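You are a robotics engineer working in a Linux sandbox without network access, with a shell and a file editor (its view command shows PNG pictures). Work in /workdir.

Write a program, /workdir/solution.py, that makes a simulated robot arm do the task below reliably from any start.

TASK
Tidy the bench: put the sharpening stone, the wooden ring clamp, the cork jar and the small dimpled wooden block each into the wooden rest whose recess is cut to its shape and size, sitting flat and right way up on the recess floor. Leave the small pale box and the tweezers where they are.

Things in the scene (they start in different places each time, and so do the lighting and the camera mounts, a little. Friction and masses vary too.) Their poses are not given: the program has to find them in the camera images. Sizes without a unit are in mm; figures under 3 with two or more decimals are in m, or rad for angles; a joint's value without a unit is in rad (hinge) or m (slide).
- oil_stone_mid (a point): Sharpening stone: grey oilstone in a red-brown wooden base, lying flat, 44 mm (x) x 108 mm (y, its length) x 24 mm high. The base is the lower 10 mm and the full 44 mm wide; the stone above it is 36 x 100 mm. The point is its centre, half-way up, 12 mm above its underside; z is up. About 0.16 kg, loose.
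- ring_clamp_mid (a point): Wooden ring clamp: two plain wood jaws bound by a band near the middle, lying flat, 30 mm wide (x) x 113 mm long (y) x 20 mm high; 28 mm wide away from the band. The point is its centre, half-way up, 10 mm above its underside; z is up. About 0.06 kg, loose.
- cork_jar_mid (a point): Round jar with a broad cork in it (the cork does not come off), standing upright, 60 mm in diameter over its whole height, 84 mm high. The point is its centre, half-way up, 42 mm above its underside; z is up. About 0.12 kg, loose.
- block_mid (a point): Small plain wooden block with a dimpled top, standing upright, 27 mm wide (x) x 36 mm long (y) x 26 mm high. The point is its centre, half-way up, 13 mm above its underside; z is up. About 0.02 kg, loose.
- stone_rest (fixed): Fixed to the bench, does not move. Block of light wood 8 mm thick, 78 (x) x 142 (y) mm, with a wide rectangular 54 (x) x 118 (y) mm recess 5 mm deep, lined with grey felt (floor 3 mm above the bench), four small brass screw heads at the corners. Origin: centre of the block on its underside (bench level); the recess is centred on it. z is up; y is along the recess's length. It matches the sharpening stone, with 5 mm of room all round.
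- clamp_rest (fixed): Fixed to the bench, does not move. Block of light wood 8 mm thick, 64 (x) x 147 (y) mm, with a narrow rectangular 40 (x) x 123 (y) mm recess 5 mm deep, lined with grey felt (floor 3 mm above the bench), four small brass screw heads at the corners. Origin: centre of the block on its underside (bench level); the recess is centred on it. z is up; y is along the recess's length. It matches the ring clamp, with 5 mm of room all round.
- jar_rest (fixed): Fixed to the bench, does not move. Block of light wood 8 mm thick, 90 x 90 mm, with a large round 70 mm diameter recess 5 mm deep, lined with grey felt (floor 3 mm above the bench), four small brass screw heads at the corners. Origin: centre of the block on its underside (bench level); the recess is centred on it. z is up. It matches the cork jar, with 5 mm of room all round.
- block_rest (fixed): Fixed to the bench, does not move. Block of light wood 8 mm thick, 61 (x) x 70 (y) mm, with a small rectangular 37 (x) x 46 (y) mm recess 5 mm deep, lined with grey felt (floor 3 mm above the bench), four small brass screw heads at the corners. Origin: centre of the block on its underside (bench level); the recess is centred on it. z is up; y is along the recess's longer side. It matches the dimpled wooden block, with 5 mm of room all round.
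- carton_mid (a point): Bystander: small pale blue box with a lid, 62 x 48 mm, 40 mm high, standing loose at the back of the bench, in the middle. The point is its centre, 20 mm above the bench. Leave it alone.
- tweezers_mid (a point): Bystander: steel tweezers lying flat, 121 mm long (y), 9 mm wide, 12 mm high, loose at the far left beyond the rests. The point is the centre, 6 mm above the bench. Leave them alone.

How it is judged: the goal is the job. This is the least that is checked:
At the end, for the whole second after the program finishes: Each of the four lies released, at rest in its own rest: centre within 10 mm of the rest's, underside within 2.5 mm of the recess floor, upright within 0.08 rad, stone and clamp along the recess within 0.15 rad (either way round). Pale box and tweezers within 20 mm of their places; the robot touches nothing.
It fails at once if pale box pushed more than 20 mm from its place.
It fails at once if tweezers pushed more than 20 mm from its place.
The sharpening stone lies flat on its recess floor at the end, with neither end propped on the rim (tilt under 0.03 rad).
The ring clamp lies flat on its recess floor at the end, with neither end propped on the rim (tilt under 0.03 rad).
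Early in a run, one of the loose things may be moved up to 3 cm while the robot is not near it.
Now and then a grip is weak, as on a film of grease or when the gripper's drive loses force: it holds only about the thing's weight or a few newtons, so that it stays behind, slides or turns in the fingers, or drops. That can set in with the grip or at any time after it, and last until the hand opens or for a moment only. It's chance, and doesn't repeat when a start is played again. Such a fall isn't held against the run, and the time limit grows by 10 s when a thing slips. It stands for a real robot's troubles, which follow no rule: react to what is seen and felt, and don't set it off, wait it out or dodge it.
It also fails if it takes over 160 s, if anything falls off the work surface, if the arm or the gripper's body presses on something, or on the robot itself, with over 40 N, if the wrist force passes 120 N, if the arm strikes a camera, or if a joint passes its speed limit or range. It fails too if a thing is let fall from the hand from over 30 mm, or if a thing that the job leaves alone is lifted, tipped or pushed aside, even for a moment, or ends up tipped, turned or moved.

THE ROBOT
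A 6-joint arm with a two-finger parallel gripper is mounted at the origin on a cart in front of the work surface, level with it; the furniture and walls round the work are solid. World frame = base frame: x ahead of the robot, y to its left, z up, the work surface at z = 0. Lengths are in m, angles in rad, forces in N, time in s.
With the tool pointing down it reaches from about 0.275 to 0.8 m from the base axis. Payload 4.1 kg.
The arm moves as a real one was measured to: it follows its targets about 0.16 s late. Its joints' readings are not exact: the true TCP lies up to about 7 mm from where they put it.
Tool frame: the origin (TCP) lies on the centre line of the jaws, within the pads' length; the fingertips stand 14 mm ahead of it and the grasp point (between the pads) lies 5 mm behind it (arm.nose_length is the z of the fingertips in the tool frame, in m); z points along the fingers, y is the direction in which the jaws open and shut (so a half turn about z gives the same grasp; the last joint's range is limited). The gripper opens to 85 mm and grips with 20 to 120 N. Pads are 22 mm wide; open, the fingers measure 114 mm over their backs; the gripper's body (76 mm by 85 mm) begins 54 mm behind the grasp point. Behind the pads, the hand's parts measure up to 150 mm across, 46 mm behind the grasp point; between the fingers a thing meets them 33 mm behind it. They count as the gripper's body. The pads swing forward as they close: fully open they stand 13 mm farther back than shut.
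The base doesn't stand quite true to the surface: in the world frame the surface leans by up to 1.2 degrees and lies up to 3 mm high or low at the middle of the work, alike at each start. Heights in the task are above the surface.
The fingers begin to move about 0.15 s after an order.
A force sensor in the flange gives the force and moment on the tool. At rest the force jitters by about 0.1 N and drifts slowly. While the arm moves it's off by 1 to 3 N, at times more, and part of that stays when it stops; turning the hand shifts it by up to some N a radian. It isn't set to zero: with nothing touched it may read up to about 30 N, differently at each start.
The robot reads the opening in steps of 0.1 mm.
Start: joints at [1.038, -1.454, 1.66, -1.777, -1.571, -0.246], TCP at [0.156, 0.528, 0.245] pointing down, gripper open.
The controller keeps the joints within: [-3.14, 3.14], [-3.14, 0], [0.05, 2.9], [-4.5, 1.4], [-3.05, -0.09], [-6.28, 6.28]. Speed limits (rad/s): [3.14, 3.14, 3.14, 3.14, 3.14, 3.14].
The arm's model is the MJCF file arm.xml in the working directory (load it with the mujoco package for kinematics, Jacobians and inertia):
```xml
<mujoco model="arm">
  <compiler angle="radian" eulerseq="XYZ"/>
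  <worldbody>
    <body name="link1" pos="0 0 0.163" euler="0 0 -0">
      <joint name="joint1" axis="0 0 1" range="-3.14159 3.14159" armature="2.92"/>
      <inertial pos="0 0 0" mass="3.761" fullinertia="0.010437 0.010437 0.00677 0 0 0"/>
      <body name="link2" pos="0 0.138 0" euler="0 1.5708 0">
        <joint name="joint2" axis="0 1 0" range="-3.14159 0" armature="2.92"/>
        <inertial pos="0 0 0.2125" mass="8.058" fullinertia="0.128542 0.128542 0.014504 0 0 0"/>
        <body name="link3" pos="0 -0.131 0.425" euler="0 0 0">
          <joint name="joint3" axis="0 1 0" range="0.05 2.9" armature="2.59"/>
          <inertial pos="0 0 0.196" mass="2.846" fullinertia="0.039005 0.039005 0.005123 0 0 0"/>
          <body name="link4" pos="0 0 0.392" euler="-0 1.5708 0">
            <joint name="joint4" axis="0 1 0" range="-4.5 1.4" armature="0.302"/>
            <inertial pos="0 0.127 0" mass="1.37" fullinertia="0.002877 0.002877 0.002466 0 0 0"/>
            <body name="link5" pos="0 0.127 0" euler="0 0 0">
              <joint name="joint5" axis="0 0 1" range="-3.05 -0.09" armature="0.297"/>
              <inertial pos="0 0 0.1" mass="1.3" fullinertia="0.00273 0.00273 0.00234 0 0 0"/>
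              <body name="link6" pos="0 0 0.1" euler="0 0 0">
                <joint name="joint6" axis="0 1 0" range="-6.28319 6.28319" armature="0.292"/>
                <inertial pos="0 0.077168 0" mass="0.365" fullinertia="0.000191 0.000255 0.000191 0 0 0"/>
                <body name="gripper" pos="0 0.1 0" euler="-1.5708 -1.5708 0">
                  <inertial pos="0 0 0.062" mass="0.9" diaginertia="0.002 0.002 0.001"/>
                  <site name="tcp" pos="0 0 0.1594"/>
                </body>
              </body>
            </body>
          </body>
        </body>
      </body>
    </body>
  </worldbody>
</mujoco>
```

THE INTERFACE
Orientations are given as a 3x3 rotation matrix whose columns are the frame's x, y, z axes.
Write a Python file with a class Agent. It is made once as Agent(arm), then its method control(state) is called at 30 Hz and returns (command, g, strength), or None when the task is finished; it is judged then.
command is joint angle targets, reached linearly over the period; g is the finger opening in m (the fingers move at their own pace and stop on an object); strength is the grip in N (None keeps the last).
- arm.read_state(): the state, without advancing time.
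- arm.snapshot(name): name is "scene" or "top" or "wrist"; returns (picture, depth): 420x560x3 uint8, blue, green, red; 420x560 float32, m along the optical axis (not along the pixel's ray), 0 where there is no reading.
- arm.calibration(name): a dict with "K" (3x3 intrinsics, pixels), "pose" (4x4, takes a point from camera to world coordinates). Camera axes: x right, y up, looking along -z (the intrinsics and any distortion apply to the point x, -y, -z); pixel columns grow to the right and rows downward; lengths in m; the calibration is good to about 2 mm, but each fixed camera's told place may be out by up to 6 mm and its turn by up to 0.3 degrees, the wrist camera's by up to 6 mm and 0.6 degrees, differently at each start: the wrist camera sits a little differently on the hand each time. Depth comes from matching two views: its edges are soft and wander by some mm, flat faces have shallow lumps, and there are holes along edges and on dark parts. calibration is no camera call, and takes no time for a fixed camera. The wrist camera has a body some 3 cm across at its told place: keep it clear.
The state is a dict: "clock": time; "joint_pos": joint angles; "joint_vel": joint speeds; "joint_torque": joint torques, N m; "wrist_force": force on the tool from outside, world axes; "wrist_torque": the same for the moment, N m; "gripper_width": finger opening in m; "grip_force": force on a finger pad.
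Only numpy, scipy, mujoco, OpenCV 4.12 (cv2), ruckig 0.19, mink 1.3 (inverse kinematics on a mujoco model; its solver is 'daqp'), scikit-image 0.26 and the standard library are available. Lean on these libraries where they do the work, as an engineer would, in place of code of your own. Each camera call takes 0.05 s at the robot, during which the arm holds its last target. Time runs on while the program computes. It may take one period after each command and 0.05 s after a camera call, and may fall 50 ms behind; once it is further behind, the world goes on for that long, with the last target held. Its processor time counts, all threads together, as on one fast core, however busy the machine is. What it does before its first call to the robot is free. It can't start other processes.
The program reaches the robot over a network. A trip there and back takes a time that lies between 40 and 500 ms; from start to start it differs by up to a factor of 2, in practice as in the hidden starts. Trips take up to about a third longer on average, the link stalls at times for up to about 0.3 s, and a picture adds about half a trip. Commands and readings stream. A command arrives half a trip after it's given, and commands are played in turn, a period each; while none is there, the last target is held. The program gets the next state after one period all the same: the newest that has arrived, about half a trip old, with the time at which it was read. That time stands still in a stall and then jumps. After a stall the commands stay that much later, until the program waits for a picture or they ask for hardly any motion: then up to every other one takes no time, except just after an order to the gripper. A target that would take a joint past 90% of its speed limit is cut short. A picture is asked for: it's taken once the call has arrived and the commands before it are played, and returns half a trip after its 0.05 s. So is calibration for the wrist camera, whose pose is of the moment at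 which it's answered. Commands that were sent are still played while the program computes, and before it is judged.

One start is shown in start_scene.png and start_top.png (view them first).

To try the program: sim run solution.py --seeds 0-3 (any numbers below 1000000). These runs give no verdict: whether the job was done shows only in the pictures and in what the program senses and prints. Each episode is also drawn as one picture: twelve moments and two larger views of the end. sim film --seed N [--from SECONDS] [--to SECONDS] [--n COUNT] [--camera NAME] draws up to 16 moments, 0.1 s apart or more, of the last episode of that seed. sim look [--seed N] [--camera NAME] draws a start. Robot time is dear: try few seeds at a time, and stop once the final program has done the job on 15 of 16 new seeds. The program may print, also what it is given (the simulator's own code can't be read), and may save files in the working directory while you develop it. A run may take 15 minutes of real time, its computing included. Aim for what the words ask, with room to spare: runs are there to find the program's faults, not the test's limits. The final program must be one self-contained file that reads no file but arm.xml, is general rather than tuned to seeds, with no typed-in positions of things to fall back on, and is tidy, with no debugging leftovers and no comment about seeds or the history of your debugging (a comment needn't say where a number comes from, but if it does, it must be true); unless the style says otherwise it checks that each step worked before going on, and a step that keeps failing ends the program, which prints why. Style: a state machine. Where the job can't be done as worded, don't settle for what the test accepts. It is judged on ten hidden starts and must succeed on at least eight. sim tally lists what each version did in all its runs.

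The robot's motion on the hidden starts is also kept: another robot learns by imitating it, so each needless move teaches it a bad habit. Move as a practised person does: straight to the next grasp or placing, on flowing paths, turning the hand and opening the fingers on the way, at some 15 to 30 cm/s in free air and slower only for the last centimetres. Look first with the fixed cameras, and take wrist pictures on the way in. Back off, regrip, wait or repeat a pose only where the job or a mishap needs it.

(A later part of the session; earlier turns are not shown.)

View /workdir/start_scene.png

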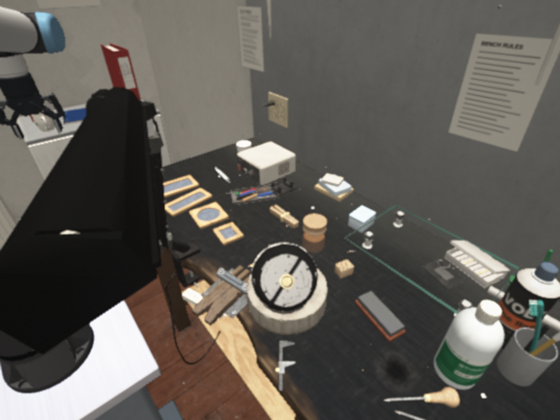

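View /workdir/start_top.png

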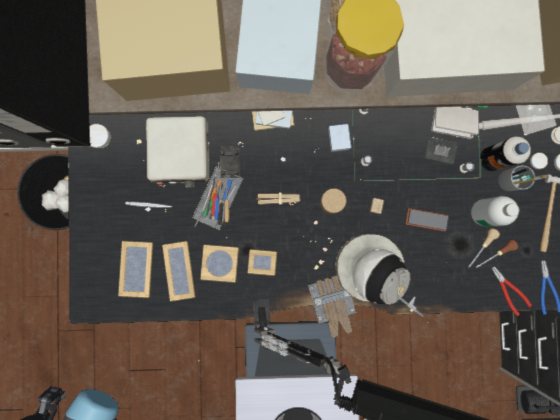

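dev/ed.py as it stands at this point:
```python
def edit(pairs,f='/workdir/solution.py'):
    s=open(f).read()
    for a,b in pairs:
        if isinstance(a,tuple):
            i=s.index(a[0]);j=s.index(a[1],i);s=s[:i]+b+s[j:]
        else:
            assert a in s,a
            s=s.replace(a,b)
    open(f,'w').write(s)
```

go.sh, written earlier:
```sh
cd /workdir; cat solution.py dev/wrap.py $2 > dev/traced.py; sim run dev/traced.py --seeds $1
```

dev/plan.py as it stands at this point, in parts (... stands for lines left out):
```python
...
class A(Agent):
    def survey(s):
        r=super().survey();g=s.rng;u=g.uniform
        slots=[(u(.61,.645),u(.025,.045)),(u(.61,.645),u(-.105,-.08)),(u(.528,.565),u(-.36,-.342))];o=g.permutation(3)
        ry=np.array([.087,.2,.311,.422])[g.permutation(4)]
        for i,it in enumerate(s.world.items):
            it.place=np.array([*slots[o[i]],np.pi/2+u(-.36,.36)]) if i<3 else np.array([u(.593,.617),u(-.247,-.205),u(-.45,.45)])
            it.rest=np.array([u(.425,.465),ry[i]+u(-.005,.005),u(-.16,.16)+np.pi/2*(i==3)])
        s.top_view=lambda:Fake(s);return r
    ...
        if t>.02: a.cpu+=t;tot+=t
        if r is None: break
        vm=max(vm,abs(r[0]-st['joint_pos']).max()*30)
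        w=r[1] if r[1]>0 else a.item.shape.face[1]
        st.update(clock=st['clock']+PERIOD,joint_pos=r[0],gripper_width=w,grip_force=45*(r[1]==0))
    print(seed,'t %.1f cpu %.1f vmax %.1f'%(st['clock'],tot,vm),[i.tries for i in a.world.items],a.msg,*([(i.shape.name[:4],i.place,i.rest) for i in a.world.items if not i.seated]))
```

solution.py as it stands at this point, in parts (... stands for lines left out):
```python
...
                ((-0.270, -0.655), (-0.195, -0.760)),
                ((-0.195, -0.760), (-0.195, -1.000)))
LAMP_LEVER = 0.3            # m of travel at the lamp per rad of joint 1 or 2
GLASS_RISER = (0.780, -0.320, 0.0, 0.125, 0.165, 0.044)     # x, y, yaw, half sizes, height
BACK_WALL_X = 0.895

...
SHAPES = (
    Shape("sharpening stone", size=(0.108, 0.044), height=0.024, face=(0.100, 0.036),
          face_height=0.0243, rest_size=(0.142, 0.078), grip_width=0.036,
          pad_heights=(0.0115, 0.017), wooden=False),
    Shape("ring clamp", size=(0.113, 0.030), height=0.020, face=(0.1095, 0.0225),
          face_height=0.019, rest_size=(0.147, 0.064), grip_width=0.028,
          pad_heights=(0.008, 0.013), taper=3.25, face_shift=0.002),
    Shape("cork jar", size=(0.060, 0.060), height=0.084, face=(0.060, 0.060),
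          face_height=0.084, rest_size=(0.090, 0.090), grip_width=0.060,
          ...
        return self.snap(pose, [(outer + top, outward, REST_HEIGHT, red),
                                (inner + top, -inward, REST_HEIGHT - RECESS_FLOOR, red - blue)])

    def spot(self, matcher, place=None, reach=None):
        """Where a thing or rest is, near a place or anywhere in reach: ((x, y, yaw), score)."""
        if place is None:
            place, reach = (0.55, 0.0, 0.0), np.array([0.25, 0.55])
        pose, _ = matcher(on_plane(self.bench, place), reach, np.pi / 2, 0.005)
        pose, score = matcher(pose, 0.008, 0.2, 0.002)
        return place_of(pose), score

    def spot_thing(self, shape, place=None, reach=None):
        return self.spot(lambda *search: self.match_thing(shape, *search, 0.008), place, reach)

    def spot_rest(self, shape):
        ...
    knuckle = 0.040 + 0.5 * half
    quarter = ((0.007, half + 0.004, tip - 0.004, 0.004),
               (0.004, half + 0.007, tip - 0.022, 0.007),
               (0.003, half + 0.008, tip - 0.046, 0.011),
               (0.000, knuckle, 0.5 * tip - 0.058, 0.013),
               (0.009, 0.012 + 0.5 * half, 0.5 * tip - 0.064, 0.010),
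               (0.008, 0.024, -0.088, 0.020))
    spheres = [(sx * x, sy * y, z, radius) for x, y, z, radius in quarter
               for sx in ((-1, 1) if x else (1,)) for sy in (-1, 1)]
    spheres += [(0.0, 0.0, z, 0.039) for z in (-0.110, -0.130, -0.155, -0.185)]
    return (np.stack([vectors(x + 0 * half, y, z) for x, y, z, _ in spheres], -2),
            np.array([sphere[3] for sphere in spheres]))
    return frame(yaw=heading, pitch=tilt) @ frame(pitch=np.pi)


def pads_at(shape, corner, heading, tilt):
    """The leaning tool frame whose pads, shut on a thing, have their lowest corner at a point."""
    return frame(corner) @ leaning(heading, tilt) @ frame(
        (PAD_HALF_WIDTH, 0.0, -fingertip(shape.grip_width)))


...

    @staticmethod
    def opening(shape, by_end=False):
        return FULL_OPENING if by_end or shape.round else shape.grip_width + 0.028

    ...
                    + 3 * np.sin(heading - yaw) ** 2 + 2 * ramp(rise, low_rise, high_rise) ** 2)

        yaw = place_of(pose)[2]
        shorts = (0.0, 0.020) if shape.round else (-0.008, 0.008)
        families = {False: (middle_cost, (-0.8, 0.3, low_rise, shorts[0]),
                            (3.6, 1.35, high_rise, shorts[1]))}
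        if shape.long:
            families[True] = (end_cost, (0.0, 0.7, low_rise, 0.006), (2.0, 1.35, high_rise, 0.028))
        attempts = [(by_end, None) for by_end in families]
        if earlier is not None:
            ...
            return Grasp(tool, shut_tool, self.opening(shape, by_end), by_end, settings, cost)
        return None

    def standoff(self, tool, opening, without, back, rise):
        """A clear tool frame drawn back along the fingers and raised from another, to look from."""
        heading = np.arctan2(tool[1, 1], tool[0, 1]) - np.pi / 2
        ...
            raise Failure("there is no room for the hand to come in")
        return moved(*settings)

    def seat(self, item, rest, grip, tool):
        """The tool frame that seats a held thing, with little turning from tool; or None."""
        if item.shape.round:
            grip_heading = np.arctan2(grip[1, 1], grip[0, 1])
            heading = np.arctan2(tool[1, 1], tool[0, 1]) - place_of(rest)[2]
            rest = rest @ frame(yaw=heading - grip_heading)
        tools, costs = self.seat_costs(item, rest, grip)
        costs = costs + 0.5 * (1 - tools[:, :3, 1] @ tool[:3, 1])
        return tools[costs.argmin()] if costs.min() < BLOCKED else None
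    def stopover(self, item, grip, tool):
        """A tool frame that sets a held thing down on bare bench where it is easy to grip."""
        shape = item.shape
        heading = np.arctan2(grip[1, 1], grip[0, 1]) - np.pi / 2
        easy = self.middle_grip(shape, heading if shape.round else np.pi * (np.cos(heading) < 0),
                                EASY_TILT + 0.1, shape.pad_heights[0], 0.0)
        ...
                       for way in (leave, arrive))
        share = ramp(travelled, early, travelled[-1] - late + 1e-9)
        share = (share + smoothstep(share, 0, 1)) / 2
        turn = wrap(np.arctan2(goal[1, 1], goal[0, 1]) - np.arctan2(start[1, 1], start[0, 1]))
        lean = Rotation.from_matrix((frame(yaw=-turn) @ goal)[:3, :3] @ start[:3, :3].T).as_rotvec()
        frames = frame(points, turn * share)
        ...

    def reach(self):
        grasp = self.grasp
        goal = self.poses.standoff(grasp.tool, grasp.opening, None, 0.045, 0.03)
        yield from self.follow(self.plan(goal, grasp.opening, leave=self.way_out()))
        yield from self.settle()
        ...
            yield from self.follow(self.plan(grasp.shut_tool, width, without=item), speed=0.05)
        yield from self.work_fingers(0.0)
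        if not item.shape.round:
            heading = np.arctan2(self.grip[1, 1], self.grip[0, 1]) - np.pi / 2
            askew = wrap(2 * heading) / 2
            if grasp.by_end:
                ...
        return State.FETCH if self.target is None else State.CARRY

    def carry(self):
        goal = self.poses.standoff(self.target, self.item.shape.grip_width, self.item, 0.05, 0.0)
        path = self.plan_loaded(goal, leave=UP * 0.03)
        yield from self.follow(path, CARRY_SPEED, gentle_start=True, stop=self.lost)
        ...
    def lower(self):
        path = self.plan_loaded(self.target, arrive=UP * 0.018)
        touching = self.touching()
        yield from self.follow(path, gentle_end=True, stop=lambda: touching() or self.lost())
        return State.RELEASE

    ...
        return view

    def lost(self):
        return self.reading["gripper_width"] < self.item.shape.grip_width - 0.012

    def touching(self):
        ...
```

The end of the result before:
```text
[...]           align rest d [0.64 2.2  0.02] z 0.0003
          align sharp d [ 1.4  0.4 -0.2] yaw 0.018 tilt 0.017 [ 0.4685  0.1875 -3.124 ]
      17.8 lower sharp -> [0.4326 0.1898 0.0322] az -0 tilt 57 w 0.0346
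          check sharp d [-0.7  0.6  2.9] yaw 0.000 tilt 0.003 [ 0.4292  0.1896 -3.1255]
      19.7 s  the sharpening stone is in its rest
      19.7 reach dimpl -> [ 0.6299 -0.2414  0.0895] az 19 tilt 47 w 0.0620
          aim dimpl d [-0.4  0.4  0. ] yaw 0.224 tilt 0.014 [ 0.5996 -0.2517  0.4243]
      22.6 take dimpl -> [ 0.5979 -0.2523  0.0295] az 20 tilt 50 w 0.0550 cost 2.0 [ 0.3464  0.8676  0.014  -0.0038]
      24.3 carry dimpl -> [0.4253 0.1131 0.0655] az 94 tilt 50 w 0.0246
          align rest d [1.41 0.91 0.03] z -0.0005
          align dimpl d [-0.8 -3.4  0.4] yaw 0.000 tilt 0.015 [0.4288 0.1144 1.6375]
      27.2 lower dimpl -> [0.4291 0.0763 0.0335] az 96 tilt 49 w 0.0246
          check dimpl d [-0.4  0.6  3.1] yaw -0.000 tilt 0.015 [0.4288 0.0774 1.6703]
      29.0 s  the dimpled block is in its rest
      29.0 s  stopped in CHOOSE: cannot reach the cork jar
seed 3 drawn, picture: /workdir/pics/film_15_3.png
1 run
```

```bash
cd /workdir; python - <<'E'
import sys;sys.path.insert(0,'/workdir/dev')
from ed import edit
edit([
("shorts = (0.0, 0.020) if","shorts = (0.0, 0.033) if"),
("    def spot(self, matcher, place=None, reach=None):","    def spot(self, matcher, place=None, reach=None, doubt=0.2):"),
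("matcher(pose, 0.008, 0.2, 0.002)","matcher(pose, 0.008, doubt, 0.002)"),
("*search, 0.008), place, reach)","*search, 0.008), place, reach,\n                         0.2 if shape.long else np.pi / 2)"),
])
E
OMP_NUM_THREADS=1 python dev/t2.py | cut -c1-130 | grep dimp; bash dev/go.sh 3 dev/glass.py | tail -32
```

```text
dimpled  [ 0.6    -0.252   0.4712] 0.75 [ 0.428   0.077  -1.5041] 0.75 | 2nd [ 0.633   0.017  -1.5708] 0.52
dimpled  [ 0.597  -0.235  -2.6704] 0.67 [ 0.435   0.425  -1.5708] 0.76 | 2nd [ 0.328  -0.085  -1.2566] 0.48
dimpled  [ 0.608 -0.228 -0.   ] 0.71 [ 0.452   0.31   -1.6375] 0.78 | 2nd [ 0.5081 -0.5195 -0.2244] 0.48
dimpled  [ 0.6   -0.203  0.157] 0.68 [ 0.44    0.085  -1.5708] 0.77 | 2nd [ 0.333  -0.088  -2.8275] 0.51
dimpled  [ 0.6   -0.208 -0.   ] 0.74 [ 0.447   0.198  -1.5708] 0.79 | 2nd [ 0.329  -0.087  -1.2566] 0.49
dimpled  [ 0.608 -0.247 -0.   ] 0.77 [ 0.428   0.31   -1.5041] 0.76 | 2nd [ 0.6319  0.0254 -1.3464] 0.6
      29.4 s  the dimpled block is in its rest
      29.4 reach cork  -> [ 0.5894 -0.3224  0.1111] az 38 tilt 69 w 0.0450
          aim cork  d [5.3 3.  0.1] yaw -0.000 tilt 0.008 [ 0.5443 -0.364  -0.0001]
      32.5 take cork  -> [ 0.5576 -0.353   0.0649] az 39 tilt 71 w 0.0850 cost 8.3 [0.6891 1.2331 0.054  0.0247]
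      34.5 carry cork  -> [0.502  0.3891 0.0869] az -21 tilt 71 w 0.0487
          align cork  d [-0.6 -1.7 -0.2] yaw -0.000 tilt 0.011 [ 0.4844  0.3951 -1.0473]
      38.8 s  cannot make out the cork jar over its rest
      38.8 fetch cork  -> [0.5554 0.0954 0.0715] az -16 tilt 71 w 0.0483
          check cork  d [ 0.5 -0.3  0.3] yaw -0.000 tilt 0.004 [ 0.5388  0.0997 -0.9712]
      42.1 reach cork  -> [0.5493 0.1149 0.1353] az 55 tilt 33 w 0.0780
          aim cork  d [-1.7  0.3  0.2] yaw 0.000 tilt 0.003 [ 0.5381  0.1012 -0.9712]
      44.0 take cork  -> [0.5332 0.0961 0.0672] az 46 tilt 29 w 0.0850 cost 0.0 [0.7961 0.4998 0.054  0.    ]
      45.7 carry cork  -> [0.4534 0.4237 0.1148] az 46 tilt 28 w 0.0563
          align rest d [ 3.78 -0.86 -0.01] z 0.0022
          align cork  d [ 1.2 -2.  -0.6] yaw -0.000 tilt 0.013 [ 0.4577  0.4269 -0.9712]
      48.3 lower cork  -> [0.4419 0.4078 0.0728] az 46 tilt 29 w 0.0561
          check cork  d [-0.   0.7  3.2] yaw 0.000 tilt 0.001 [ 0.4463  0.4116 -0.9715]
      50.0 s  the cork jar is in its rest
      50.0 leave cork  -> [0.4539 0.4202 0.1404] az 46 tilt 29 w 0.0780
      51.1 s  all four things are in their rests
      51.1 leave cork  -> [ 0.53  -0.325  0.058] az 34 tilt 73 w 0.0780
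    touch 3.382239382239382 [ 0.5301 -0.3251  0.0221] bench -0.0023 az 36.1 tilt 69.6 [-1.3293  0.4491  3.98  ] model -0.004496040880680084 46 [-0.425, -0.6102, 1.1883, -1.224, -2.5246, 2.5906] 0.085
      63.7 leave cork  -> [ 0.565 -0.31   0.058] az 29 tilt 61 w 0.0850
    touch 4.0 [ 0.565  -0.31    0.0171] bench -0.0020 az 31.6 tilt 58.6 [ 0.1732 -0.2372  0.6956] model -0.005599442064762115 44 [-0.425, -0.61, 1.1063, -1.3238, -2.3564, 2.4858] 0.085
      75.1 leave cork  -> [ 0.56  -0.31   0.058] az 36 tilt 73 w 0.0850
    touch 1.7142857142857144 [ 0.5601 -0.3101  0.0365] bench -0.0019 az 37.2 tilt 71.1 [-1.2259 -0.3395  3.9823] model -0.007140874058008194 44 [-0.385, -0.5603, 1.0529, -1.0817, -2.5209, 2.644] 0.085
      81.4 leave cork  -> [ 0.56  -0.31   0.058] az 36 tilt 73 w 0.0850
    touch 1.776061776061776 [ 0.56   -0.31    0.0366] bench -0.0019 az 37.2 tilt 71.2 [-0.3687 -0.6974  3.7213] model -0.007158118426799774 44 [-0.385, -0.5601, 1.0524, -1.0806, -2.5208, 2.6445] 0.036
      88.1 leave cork  -> [ 0.617 -0.235  0.058] az 11 tilt 44 w 0.0360
    touch 3.1196911196911197 [ 0.617  -0.235   0.0246] bench -0.0015 az 12.6 tilt 42.6 [ 0.0874 -0.9541  2.9795] model -0.00317704776674509 30 [-0.41, -0.6002, 0.9325, -1.2636, -1.9817, 2.6491] 0.055
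seed 3 drawn, picture: /workdir/pics/film_16_3.png
1 run
```

```bash
cd /workdir; d=$(ls -td data/r*/ | head -1); python dev/show.py $d 6 15
```

View /workdir/data/a.png

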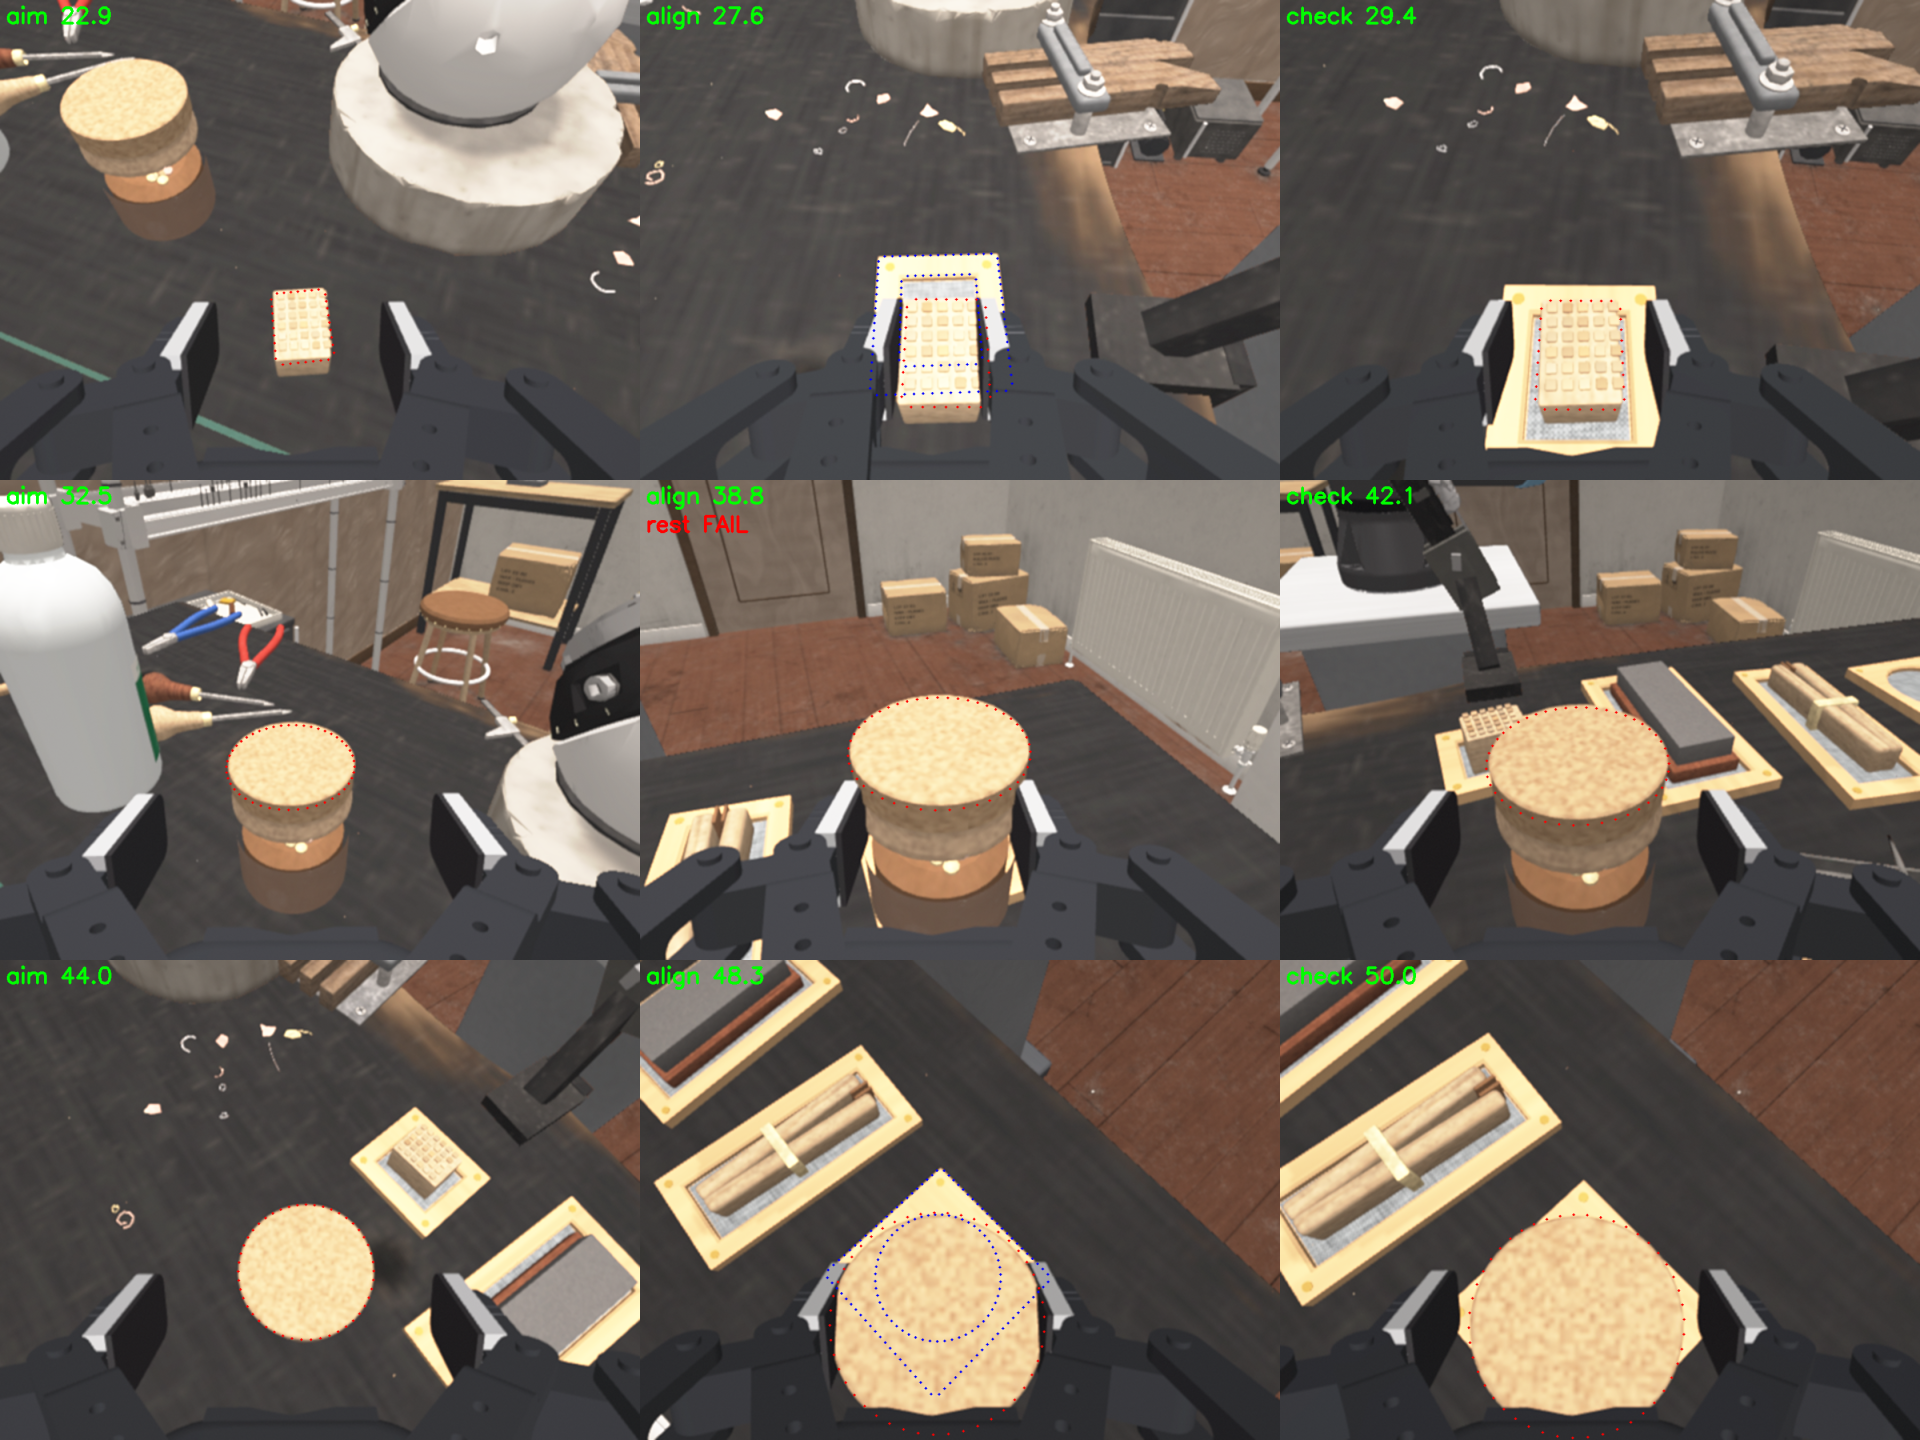

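```bash
cd /workdir; python - <<'E'
import sys;sys.path.insert(0,'/workdir/dev')
from ed import edit
edit([
("(0.780, -0.320, 0.0, 0.125, 0.165, 0.044)","(0.782, -0.320, 0.0, 0.125, 0.165, 0.042)"),
("(0.003, half + 0.008, tip - 0.046, 0.011)","(0.003, half + 0.008, tip - 0.046, 0.012)"),
("spheres += [(0.0, 0.0, z, 0.039) for z in (-0.110, -0.130, -0.155, -0.185)]","spheres += [(0.0, 0.0, -0.110, 0.036), (0.0, 0.0, -0.130, 0.0375), (0.0, 0.0, -0.155, 0.0385),\n                (0.0, 0.0, -0.185, 0.039)]"),
("grip_width - 0.012","grip_width * 0.4 - 0.004"),
("< self.item.shape.grip_width * 0.4 - 0.004","< 0.65 * self.item.shape.grip_width"),
("pad_heights=(0.008, 0.013)","pad_heights=(0.008, 0.014)"),
("pad_heights=(0.0115, 0.017)","pad_heights=(0.0115, 0.018)"),
(("    def standoff(","    def seat(self"),'''    def viewpoint(self, tool, opening, without, wish, start):
        """A clear tool frame near another, at which wish(frames, back, sideways, rise) is least."""
        ahead = frame(yaw=lean_of(tool))

        def moved(turn, pitch, back, sideways, rise):
            result = frame(yaw=turn) @ tool @ frame(pitch=pitch)
            result[..., :3, 3] = tool[:3, 3] + vectors(back, sideways, rise) @ ahead[:3, :3].T
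            return result

        def cost(turn, pitch, *shift):
            tools = moved(turn, pitch, *shift)
            return (self.world.crowding(tools, opening, without) + wish(tools, *shift)
                    + (turn / 0.25) ** 2 + (pitch / 0.2) ** 2)

        settings, least = minimise(cost, (-0.5, -0.4, -0.02, -0.11, 0.025),
                                   (0.5, 0.4, 0.15, 0.11, 0.09), start)
        if least >= BLOCKED:
            raise Failure("there is no room for the hand to come in")
        return moved(*settings)

    def before_grasp(self, grasp):
        """Where the hand looks at a thing from: drawn back along the fingers, and raised."""
        axis = grasp.tool[:3, 2]
        near, high = 0.045 * np.hypot(*axis[:2]), 0.03 - 0.045 * axis[2]

        def wish(_, back, sideways, rise):
            return ((back - near) / 0.03) ** 2 + (sideways / 0.015) ** 2 + ((rise - high) / 0.015) ** 2

        return self.viewpoint(grasp.tool, grasp.opening, None, wish, (0.0, 0.0, near, 0.0, high))

    def before_seat(self, item, grip, seat, origin, mount):
        """Where, on the way from origin, the camera sees enough of a rest past the held thing."""
        def bearings(points):
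            return points[..., :2] / np.maximum(-points[..., 2:], 1e-3)

        shape, to_camera = item.shape, np.linalg.inv(mount)
        border = outline(shape.size, shape.round, 0.01)[0]
        thing = bearings(apply(to_camera @ np.linalg.inv(grip),
                               np.vstack([border, border + UP * shape.height])))
        tips = bearings(apply(to_camera, np.array([[PAD_HALF_WIDTH, 0.0, 0.014]])))[0, 1]
        rim = apply(self.world.stand(item.rest),
                    outline(shape.rest_size, False, 0.008)[0] + UP * REST_HEIGHT)

        def wish(tools, back, sideways, rise):
            right, up = np.moveaxis(bearings(apply(to_camera @ np.linalg.inv(tools), rim)), -1, 0)
            beside = (right < thing[:, 0].min()) | (right > thing[:, 0].max())
            seen = (abs(right) < 0.68) & (up < 0.5) & (up > tips) & (beside | (up > thing[:, 1].max()))
            left_to_go = np.linalg.norm(vectors(back, sideways, rise), axis=-1)
            way = np.linalg.norm(tools[..., :3, 3] - origin, axis=-1) + left_to_go
            return 60 * np.maximum(0.42 - seen.mean(-1), 0) + 25 * way + 12 * left_to_go + 25 * rise

        return self.viewpoint(seat, shape.grip_width, item, wish, None)

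'''),
("self.poses.standoff(grasp.tool, grasp.opening, None, 0.045, 0.03)","self.poses.before_grasp(grasp)"),
("self.poses.standoff(self.target, self.item.shape.grip_width, self.item, 0.05, 0.0)","self.poses.before_seat(self.item, self.grip, self.target, self.tool[:3, 3], self.mount)"),
("def pads_at(",'''def lean_of(tool):
    """The heading towards which a hand with its camera on top leans."""
    return np.arctan2(tool[1, 1], tool[0, 1]) - np.pi / 2


def pads_at('''),
("""            grip_heading = np.arctan2(grip[1, 1], grip[0, 1])
            heading = np.arctan2(tool[1, 1], tool[0, 1]) - place_of(rest)[2]
            rest = rest @ frame(yaw=heading - grip_heading)
""","""            rest = rest @ frame(yaw=lean_of(tool) - lean_of(rest @ grip))
"""),
("heading = np.arctan2(grip[1, 1], grip[0, 1]) - np.pi / 2","heading = lean_of(grip)"),
("heading = np.arctan2(self.grip[1, 1], self.grip[0, 1]) - np.pi / 2","heading = lean_of(self.grip)"),
("wrap(np.arctan2(goal[1, 1], goal[0, 1]) - np.arctan2(start[1, 1], start[0, 1]))","wrap(lean_of(goal) - lean_of(start))"),
("self.follow(path, gentle_end=True, stop=lambda: touching() or self.lost())","self.follow(path, CARRY_SPEED, gentle_end=True,\n                               stop=lambda: touching() or self.lost())"),
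("(0.0, 0.7, low_rise, 0.006)","(0.2, 0.8, low_rise, 0.006)"),("(2.0, 1.35, high_rise, 0.028)","(1.6, 1.35, high_rise, 0.028)"),
])
s=open('/workdir/dev/plan.py').read()
s=s.replace("u(-.36,-.342)","u(-.368,-.348)").replace("u(-.247,-.205)","u(-.255,-.205)").replace("u(.61,.645),u(-.105","u(.595,.645),u(-.11").replace("shape.face[1]","shape.grip_width")
open('/workdir/dev/plan.py','w').write(s)
E
export OMP_NUM_THREADS=1 OPENBLAS_NUM_THREADS=1; python dev/plan.py 0 3 v; for i in 3 15 27 39; do python dev/plan.py $i $((i+12)) > data/p$i.txt & done; wait; cat data/p{3,15,27,39}.txt
```

```text
  sharpeni reach  cpu 1.36 dur 2.9 len 0.68/0.68 zmax 0.245 [0.624 0.068 0.081] az 103 tilt 53 [223.803 124.592  42.326  49.168] 13.0 6 cost 0.9 
  sharpeni take   cpu 0.15 dur 1.0 len 0.07/0.07 zmax 0.081 [0.632 0.033 0.024] az 103 tilt 53 [193.323 107.461  42.326  49.063] 17.4 22 cost 1.0 [1.791 0.929 0.013 0.001]
  sharpeni carry  cpu 0.20 dur 1.9 len 0.18/0.16 zmax 0.054 [0.479 0.081 0.053] az -8 tilt 52 [121.702  21.408  19.725  49.022] 14.4 22 cost 1.0 
  sharpeni lower  cpu 0.37 dur 1.0 len 0.07/0.06 zmax 0.053 [0.427 0.09  0.027] az -9 tilt 53 [121.702  20.958  79.233  86.037] 8.9 5 cost 1.0 
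  cork jar reach  cpu 0.68 dur 1.6 len 0.28/0.27 zmax 0.123 [ 0.611 -0.091  0.123] az 55 tilt 43 [127.058  19.767  36.279  66.376] 8.9 23 cost 0.2 
  cork jar take   cpu 0.22 dur 1.0 len 0.07/0.07 zmax 0.123 [ 0.593 -0.115  0.061] az 54 tilt 43 [117.467  11.536  35.816  65.781] 12.4 5 cost 0.2 [0.949 0.753 0.053 0.001]
  cork jar carry  cpu 0.56 dur 2.2 len 0.36/0.34 zmax 0.091 [0.498 0.215 0.09 ] az 52 tilt 41 [117.467  11.536  34.738  65.274] 12.4 5 cost 0.2 
  cork jar lower  cpu 0.04 dur 1.1 len 0.08/0.07 zmax 0.090 [0.438 0.19  0.065] az 52 tilt 43 [249.98  155.622  62.475  78.898] 37.8 5 cost 0.2 
  dimpled  reach  cpu 0.73 dur 2.4 len 0.51/0.45 zmax 0.139 [ 0.637 -0.218  0.087] az 14 tilt 44 [12.429  7.925 53.081 73.291] 8.2 23 cost 1.9 
  dimpled  take   cpu 0.32 dur 1.0 len 0.07/0.07 zmax 0.087 [ 0.607 -0.223  0.025] az 11 tilt 45 [ 6.406  8.423 57.979 76.291] 8.5 30 cost 1.9 [ 0.191  0.788  0.013 -0.004]
  dimpled  carry  cpu 0.56 dur 3.6 len 0.71/0.69 zmax 0.055 [0.44  0.449 0.054] az 94 tilt 41 [ 6.406  8.423 48.935 73.352] 11.7 30 cost 1.9 
  dimpled  lower  cpu 0.03 dur 0.9 len 0.04/0.04 zmax 0.054 [0.441 0.424 0.029] az 99 tilt 45 [346.657 291.905  39.573  68.445] 10.1 22 cost 1.9 
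  ring cla reach  cpu 0.75 dur 3.6 len 0.81/0.75 zmax 0.088 [ 0.59  -0.305  0.07 ] az 37 tilt 66 [11.067  9.444 13.204 51.366] 8.9 22 cost 8.9 
  ring cla take   cpu 0.36 dur 1.0 len 0.07/0.06 zmax 0.070 [ 0.556 -0.33   0.022] az 37 tilt 67 [ 0.547  9.417  8.527 48.626] 0.1 44 cost 8.3 [0.647 1.164 0.013 0.011]
  ring cla take   cpu 0.34 dur 1.2 len 0.02/0.02 zmax 0.024 [ 0.543 -0.313  0.022] az 37 tilt 67 [ 0.547  0.129  8.527 48.675] 0.1 44 cost 8.3 [0.647 1.164 0.013 0.011]
  ring cla fetch  cpu 0.51 dur 2.2 len 0.32/0.27 zmax 0.069 [ 0.613 -0.05   0.026] az 44 tilt 67 [ 9.025  0.129  9.686 48.48 ] 4.2 45 cost 8.3 
  ring cla reach  cpu 0.31 dur 1.1 len 0.08/0.07 zmax 0.089 [ 0.597 -0.052  0.089] az 44 tilt 36 [93.116 22.833 36.42  62.522] 18.1 23 cost 0.8 
  ring cla take   cpu 0.14 dur 1.0 len 0.07/0.07 zmax 0.089 [ 0.579 -0.069  0.022] az 44 tilt 35 [119.026  13.327  51.926  75.008] 11.1 5 cost 0.8 [0.77  0.613 0.01  0.   ]
  ring cla carry  cpu 0.43 dur 2.6 len 0.46/0.37 zmax 0.076 [0.463 0.281 0.051] az -0 tilt 32 [119.026  13.327  50.557  74.329] 11.1 5 cost 0.8 
  ring cla lower  cpu 0.03 dur 1.0 len 0.06/0.05 zmax 0.051 [0.434 0.315 0.026] az 0 tilt 35 [232.616 126.942  80.769  86.037] 7.0 22 cost 0.8 
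  ring cla leave  cpu 0.44 dur 0.9 len 0.07/0.07 zmax 0.092 [0.455 0.315 0.092] az 0 tilt 35 [242.722 142.331  81.134  86.037] 9.0 22 cost 0.8 
0 t 36.8 cpu 8.5 vmax 1.7 [1, 2, 1, 1] all four things are in their rests
  cork jar reach  cpu 1.33 dur 2.9 len 0.68/0.68 zmax 0.245 [0.638 0.059 0.129] az 55 tilt 33 [172.037  73.836  54.666  76.336] 72.0 5 cost 0.0 
  cork jar take   cpu 0.21 dur 1.0 len 0.07/0.07 zmax 0.129 [0.623 0.039 0.062] az 46 tilt 29 [154.039  54.384  54.666  76.336] 50.6 5 cost 0.0 [0.796 0.5   0.054 0.   ]
  cork jar carry  cpu 0.21 dur 1.4 len 0.18/0.16 zmax 0.092 [0.469 0.076 0.09 ] az 43 tilt 28 [154.039  54.384  62.127  79.81 ] 43.0 5 cost 0.0 
  cork jar lower  cpu 0.04 dur 1.0 len 0.06/0.05 zmax 0.090 [0.428 0.079 0.065] az 43 tilt 28 [216.283  70.648  65.223  81.114] 40.9 8 cost 0.0 
  ring cla reach  cpu 0.63 dur 1.7 len 0.25/0.21 zmax 0.114 [ 0.595 -0.047  0.084] az 102 tilt 45 [182.222  57.078  44.883  58.77 ] 8.1 23 cost 1.2 
  ring cla take   cpu 0.16 dur 1.0 len 0.07/0.07 zmax 0.084 [ 0.602 -0.079  0.022] az 102 tilt 46 [147.613  40.517  68.13   58.824] 11.0 5 cost 1.2 [1.775 0.8   0.01  0.001]
  ring cla carry  cpu 0.43 dur 2.7 len 0.50/0.47 zmax 0.078 [0.408 0.353 0.059] az 174 tilt 46 [147.613  40.517  72.188  57.9  ] 11.0 5 cost 1.2 
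  ring cla lower  cpu 0.04 dur 1.1 len 0.09/0.08 zmax 0.059 [0.435 0.422 0.029] az 174 tilt 46 [372.487 272.322 112.931  69.033] 7.1 22 cost 1.2 
  dimpled  reach  cpu 0.49 dur 3.1 len 0.70/0.67 zmax 0.083 [ 0.633 -0.22   0.083] az 18 tilt 48 [12.103  6.473 27.803 58.65 ] 8.7 22 cost 1.6 
  dimpled  take   cpu 0.51 dur 1.0 len 0.07/0.07 zmax 0.083 [ 0.599 -0.231  0.023] az 17 tilt 49 [ 9.589  9.812 52.551 73.674] 11.0 36 cost 1.5 [ 0.288  0.847  0.013 -0.003]
  dimpled  carry  cpu 0.45 dur 3.2 len 0.61/0.59 zmax 0.057 [0.467 0.341 0.056] az 90 tilt 44 [ 9.589  9.621 40.83  69.142] 10.5 36 cost 1.5 
  dimpled  lower  cpu 0.03 dur 0.9 len 0.05/0.04 zmax 0.056 [0.463 0.312 0.031] az 91 tilt 48 [319.643 246.906  35.394  66.048] 9.7 22 cost 1.5 
  sharpeni reach  cpu 0.62 dur 3.1 len 0.68/0.64 zmax 0.114 [ 0.595 -0.309  0.072] az 38 tilt 66 [12.083  7.112 10.931 49.702] 8.9 22 cost 7.0 
  sharpeni take   cpu 0.36 dur 1.1 len 0.07/0.07 zmax 0.072 [ 0.562 -0.336  0.021] az 39 tilt 66 [ 0.512  7.714  6.969 47.899] 0.4 44 cost 6.6 [0.674 1.147 0.015 0.008]
  sharpeni take   cpu 0.40 dur 1.1 len 0.02/0.02 zmax 0.023 [ 0.552 -0.323  0.021] az 39 tilt 66 [ 0.512  0.092  6.969 47.917] 0.4 44 cost 6.6 [0.674 1.147 0.015 0.008]
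  sharpeni fetch  cpu 0.66 dur 2.2 len 0.32/0.28 zmax 0.057 [ 0.621 -0.052  0.027] az 47 tilt 66 [ 7.275  0.092  7.554 47.776] 4.8 45 cost 6.6 
  sharpeni reach  cpu 0.31 dur 1.1 len 0.08/0.07 zmax 0.091 [ 0.608 -0.058  0.091] az 47 tilt 35 [97.689 21.087 31.906 60.59 ] 19.7 5 cost 0.2 
  sharpeni take   cpu 0.14 dur 1.0 len 0.07/0.07 zmax 0.091 [ 0.591 -0.076  0.024] az 47 tilt 35 [116.807  12.445  50.7    74.299] 13.1 5 cost 0.2 [ 0.819  0.608  0.013 -0.   ]
  sharpeni carry  cpu 0.65 dur 1.9 len 0.30/0.26 zmax 0.060 [0.484 0.161 0.054] az -4 tilt 34 [116.807  12.445  49.959  73.949] 12.9 5 cost 0.2 
  sharpeni lower  cpu 0.04 dur 1.0 len 0.06/0.05 zmax 0.054 [0.456 0.2   0.029] az -4 tilt 35 [183.65   64.863  79.51   86.037] 9.2 22 cost 0.2 
  sharpeni leave  cpu 0.52 dur 0.9 len 0.07/0.07 zmax 0.095 [0.476 0.199 0.095] az -4 tilt 35 [199.     82.845  79.868  86.037] 12.9 22 cost 0.2 
1 t 36.1 cpu 8.2 vmax 2.0 [2, 1, 1, 1] all four things are in their rests
  ring cla reach  cpu 1.40 dur 3.0 len 0.69/0.67 zmax 0.245 [0.616 0.07  0.087] az 94 tilt 54 [223.986 126.24   26.987  49.397] 12.3 5 cost 1.4 
  ring cla take   cpu 0.37 dur 1.0 len 0.07/0.07 zmax 0.087 [0.619 0.035 0.029] az 96 tilt 51 [197.184 106.848  26.987  48.608] 10.4 5 cost 1.4 [1.67  0.897 0.01  0.002]
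  ring cla carry  cpu 0.39 dur 1.7 len 0.22/0.19 zmax 0.059 [0.492 0.169 0.058] az 8 tilt 50 [167.858  83.543  19.493  46.925] 10.4 5 cost 1.4 
  ring cla lower  cpu 0.04 dur 1.0 len 0.07/0.06 zmax 0.058 [0.445 0.202 0.033] az 8 tilt 51 [168.333  83.543  79.105  85.979] 7.0 22 cost 1.4 
  cork jar reach  cpu 0.69 dur 2.3 len 0.40/0.37 zmax 0.123 [ 0.636 -0.098  0.123] az 98 tilt 44 [148.607  30.061  30.153  58.218] 6.5 6 cost 0.7 
  cork jar take   cpu 0.52 dur 1.1 len 0.06/0.06 zmax 0.123 [ 0.637 -0.115  0.066] az 97 tilt 52 [139.595  30.061  65.465  52.401] 6.5 5 cost 0.7 [1.698 0.901 0.052 0.   ]
  cork jar carry  cpu 0.61 dur 2.7 len 0.39/0.31 zmax 0.095 [0.462 0.134 0.095] az 92 tilt 47 [139.595  32.141  15.404  39.226] 7.6 5 cost 0.7 
  cork jar lower  cpu 0.21 dur 1.1 len 0.08/0.07 zmax 0.095 [0.441 0.076 0.07 ] az 92 tilt 51 [282.194 148.902  18.363  51.461] 3.4 5 cost 0.7 
  dimpled  reach  cpu 0.62 dur 2.5 len 0.43/0.34 zmax 0.109 [ 0.635 -0.206  0.091] az 11 tilt 45 [12.019  5.68  12.034 51.45 ] 3.4 5 cost 1.5 
  dimpled  take   cpu 0.40 dur 1.0 len 0.07/0.07 zmax 0.091 [ 0.604 -0.211  0.03 ] az 10 tilt 47 [ 9.515  9.785 60.559 77.449] 10.4 30 cost 1.5 [ 0.175  0.813  0.013 -0.004]
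  dimpled  carry  cpu 0.40 dur 3.6 len 0.70/0.68 zmax 0.074 [0.456 0.45  0.062] az 85 tilt 43 [ 9.515  9.333 53.025 74.899] 11.3 36 cost 1.5 
  dimpled  lower  cpu 0.03 dur 1.0 len 0.05/0.04 zmax 0.062 [0.438 0.424 0.037] az 90 tilt 46 [326.51  283.384  47.056  71.852] 9.6 22 cost 1.5 
  sharpeni reach  cpu 0.67 dur 3.5 len 0.78/0.75 zmax 0.119 [ 0.585 -0.307  0.075] az 38 tilt 68 [11.645  7.561 10.368 49.149] 8.8 22 cost 9.5 
  sharpeni take   cpu 0.47 dur 1.1 len 0.07/0.06 zmax 0.075 [ 0.55  -0.335  0.03 ] az 38 tilt 69 [ 0.081  7.95   5.992 46.794] 0.0 45 cost 9.2 [0.656 1.199 0.017 0.007]
  sharpeni take   cpu 0.39 dur 1.0 len 0.02/0.02 zmax 0.030 [ 0.54  -0.322  0.03 ] az 38 tilt 69 [ 0.081  0.304  5.992 46.794] 0.0 45 cost 9.2 [0.656 1.199 0.017 0.007]
  sharpeni fetch  cpu 0.68 dur 2.2 len 0.33/0.28 zmax 0.082 [ 0.622 -0.057  0.035] az 45 tilt 69 [ 6.894  0.304  6.908 46.248] 4.0 45 cost 9.2 
  sharpeni reach  cpu 0.35 dur 1.1 len 0.07/0.06 zmax 0.098 [ 0.61  -0.053  0.098] az 44 tilt 36 [88.278 23.438 33.451 60.951] 22.2 23 cost 0.3 
  sharpeni take   cpu 0.15 dur 1.0 len 0.07/0.07 zmax 0.098 [ 0.59  -0.072  0.03 ] az 45 tilt 35 [117.733  12.915  51.734  74.896] 13.8 5 cost 0.2 [0.785 0.608 0.013 0.   ]
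  sharpeni carry  cpu 0.40 dur 2.3 len 0.41/0.36 zmax 0.083 [0.48  0.275 0.061] az 0 tilt 36 [117.733  12.915  51.286  74.677] 12.9 5 cost 0.2 
  sharpeni lower  cpu 0.03 dur 1.0 len 0.06/0.05 zmax 0.061 [0.449 0.307 0.036] az -2 tilt 35 [220.282 121.566  80.355  86.037] 9.6 22 cost 0.2 
  sharpeni leave  cpu 0.96 dur 0.9 len 0.07/0.07 zmax 0.101 [0.47  0.307 0.101] az -2 tilt 35 [236.01  134.554  81.212  86.037] 13.3 22 cost 0.2 
2 t 37.6 cpu 9.8 vmax 1.8 [2, 1, 1, 1] all four things are in their rests
3 t 31.8 cpu 7.1 vmax 2.0 [1, 1, 1, 1] all four things are in their rests
4 t 32.4 cpu 6.5 vmax 2.0 [1, 1, 1, 1] all four things are in their rests
5 t 23.6 cpu 5.2 vmax 1.5 [1, 0, 1, 1] stopped in CHOOSE: cannot reach the ring clamp ('ring', array([ 0.53 , -0.36 ,  1.912]), array([ 0.461,  0.09 , -0.034]))
6 t 32.1 cpu 6.9 vmax 1.6 [1, 1, 1, 1] all four things are in their rests
7 t 38.1 cpu 9.2 vmax 1.5 [1, 2, 1, 1] all four things are in their rests
8 t 33.2 cpu 8.0 vmax 1.5 [1, 1, 1, 1] all four things are in their rests
9 t 22.9 cpu 6.1 vmax 1.7 [1, 0, 1, 1] stopped in CHOOSE: cannot reach the ring clamp ('ring', array([ 0.554, -0.35 ,  1.809]), array([ 0.464,  0.09 , -0.059]))
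10 t 22.3 cpu 5.3 vmax 2.0 [1, 0, 1, 1] stopped in CHOOSE: cannot reach the ring clamp ('ring', array([ 0.547, -0.365,  1.806]), array([0.462, 0.418, 0.079]))
11 t 36.3 cpu 8.0 vmax 1.4 [1, 2, 1, 1] all four things are in their rests
12 t 31.7 cpu 6.2 vmax 1.6 [1, 1, 1, 1] all four things are in their rests
13 t 31.6 cpu 6.4 vmax 2.0 [1, 1, 1, 1] all four things are in their rests
14 t 22.6 cpu 6.0 vmax 1.9 [1, 0, 1, 1] stopped in CHOOSE: cannot reach the ring clamp ('ring', array([ 0.552, -0.357,  1.498]), array([0.445, 0.197, 0.048]))
15 t 23.6 cpu 6.8 vmax 1.9 [0, 1, 1, 1] stopped in CHOOSE: cannot reach the sharpening stone ('shar', array([ 0.549, -0.365,  1.913]), array([0.456, 0.09 , 0.018]))
16 t 31.8 cpu 6.5 vmax 1.7 [1, 1, 1, 1] all four things are in their rests
17 t 37.2 cpu 8.3 vmax 2.0 [2, 1, 1, 1] all four things are in their rests
18 t 36.0 cpu 8.7 vmax 1.9 [2, 1, 1, 1] all four things are in their rests
19 t 23.0 cpu 5.1 vmax 1.7 [1, 0, 1, 1] stopped in CHOOSE: cannot reach the ring clamp ('ring', array([ 0.539, -0.354,  1.652]), array([ 0.454,  0.088, -0.021]))
20 t 21.3 cpu 6.8 vmax 2.0 [1, 0, 1, 1] stopped in CHOOSE: cannot reach the ring clamp ('ring', array([ 0.543, -0.367,  1.264]), array([0.427, 0.425, 0.1  ]))
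21 t 36.9 cpu 8.7 vmax 1.9 [2, 1, 1, 1] all four things are in their rests
22 t 36.3 cpu 8.2 vmax 1.4 [2, 1, 1, 1] all four things are in their rests
23 t 36.1 cpu 8.4 vmax 2.0 [2, 1, 1, 1] all four things are in their rests
24 t 31.6 cpu 5.9 vmax 2.0 [1, 1, 1, 1] all four things are in their rests
25 t 21.6 cpu 4.9 vmax 2.0 [0, 1, 1, 1] stopped in CHOOSE: cannot reach the sharpening stone ('shar', array([ 0.528, -0.364,  1.373]), array([ 0.456,  0.315, -0.047]))
26 t 22.8 cpu 6.3 vmax 1.3 [1, 0, 1, 1] stopped in CHOOSE: cannot reach the ring clamp ('ring', array([ 0.558, -0.357,  1.585]), array([0.433, 0.198, 0.016]))
27 t 33.4 cpu 7.4 vmax 1.8 [1, 1, 1, 1] all four things are in their rests
28 t 22.9 cpu 5.1 vmax 2.0 [1, 0, 1, 1] stopped in CHOOSE: cannot reach the ring clamp ('ring', array([ 0.53 , -0.361,  1.458]), array([0.432, 0.2  , 0.039]))
29 t 31.6 cpu 5.9 vmax 2.0 [1, 1, 1, 1] all four things are in their rests
30 t 35.5 cpu 9.0 vmax 1.6 [1, 2, 1, 1] all four things are in their rests
31 t 21.0 cpu 4.9 vmax 2.0 [1, 0, 1, 1] stopped in CHOOSE: cannot reach the ring clamp ('ring', array([ 0.553, -0.367,  1.362]), array([ 0.442,  0.418, -0.069]))
32 t 37.5 cpu 10.2 vmax 1.7 [2, 1, 1, 1] all four things are in their rests
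33 t 22.5 cpu 5.8 vmax 1.5 [1, 0, 1, 1] stopped in CHOOSE: cannot reach the ring clamp ('ring', array([ 0.55 , -0.361,  1.458]), array([0.426, 0.425, 0.097]))
34 t 35.7 cpu 7.8 vmax 1.5 [1, 2, 1, 1] all four things are in their rests
35 t 21.8 cpu 4.9 vmax 2.0 [0, 1, 1, 1] stopped in CHOOSE: cannot reach the sharpening stone ('shar', array([ 0.532, -0.368,  1.328]), array([ 0.464,  0.31 , -0.16 ]))
36 t 22.6 cpu 4.3 vmax 2.0 [1, 0, 1, 1] stopped in CHOOSE: cannot reach the ring clamp ('ring', array([ 0.553, -0.358,  1.884]), array([ 0.434,  0.198, -0.097]))
37 t 35.8 cpu 8.2 vmax 1.5 [2, 1, 1, 1] all four things are in their rests
38 t 32.7 cpu 7.2 vmax 1.5 [1, 1, 1, 1] all four things are in their rests
39 t 22.4 cpu 5.4 vmax 1.9 [1, 0, 1, 1] stopped in CHOOSE: cannot reach the ring clamp ('ring', array([ 0.549, -0.352,  1.377]), array([0.434, 0.311, 0.021]))
40 t 36.0 cpu 8.3 vmax 1.5 [1, 2, 1, 1] all four things are in their rests
41 t 37.0 cpu 8.3 vmax 2.0 [2, 1, 1, 1] all four things are in their rests
42 t 36.0 cpu 7.8 vmax 1.6 [1, 2, 1, 1] all four things are in their rests
43 t 35.6 cpu 8.6 vmax 1.9 [2, 1, 1, 1] all four things are in their rests
44 t 22.8 cpu 5.6 vmax 1.8 [1, 0, 1, 1] stopped in CHOOSE: cannot reach the ring clamp ('ring', array([ 0.534, -0.351,  1.878]), array([0.454, 0.195, 0.095]))
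45 t 32.9 cpu 7.4 vmax 1.5 [1, 1, 1, 1] all four things are in their rests
46 t 21.5 cpu 5.3 vmax 2.0 [0, 1, 1, 1] stopped in CHOOSE: cannot reach the sharpening stone ('shar', array([ 0.563, -0.366,  1.75 ]), array([0.46 , 0.422, 0.094]))
47 t 36.8 cpu 8.1 vmax 1.5 [2, 1, 1, 1] all four things are in their rests
48 t 31.4 cpu 7.5 vmax 2.0 [1, 1, 1, 1] all four things are in their rests
49 t 36.5 cpu 8.3 vmax 1.5 [2, 1, 1, 1] all four things are in their rests
50 t 23.2 cpu 7.7 vmax 1.8 [1, 0, 1, 1] stopped in CHOOSE: cannot reach the ring clamp ('ring', array([ 0.537, -0.355,  1.291]), array([0.464, 0.423, 0.125]))
```

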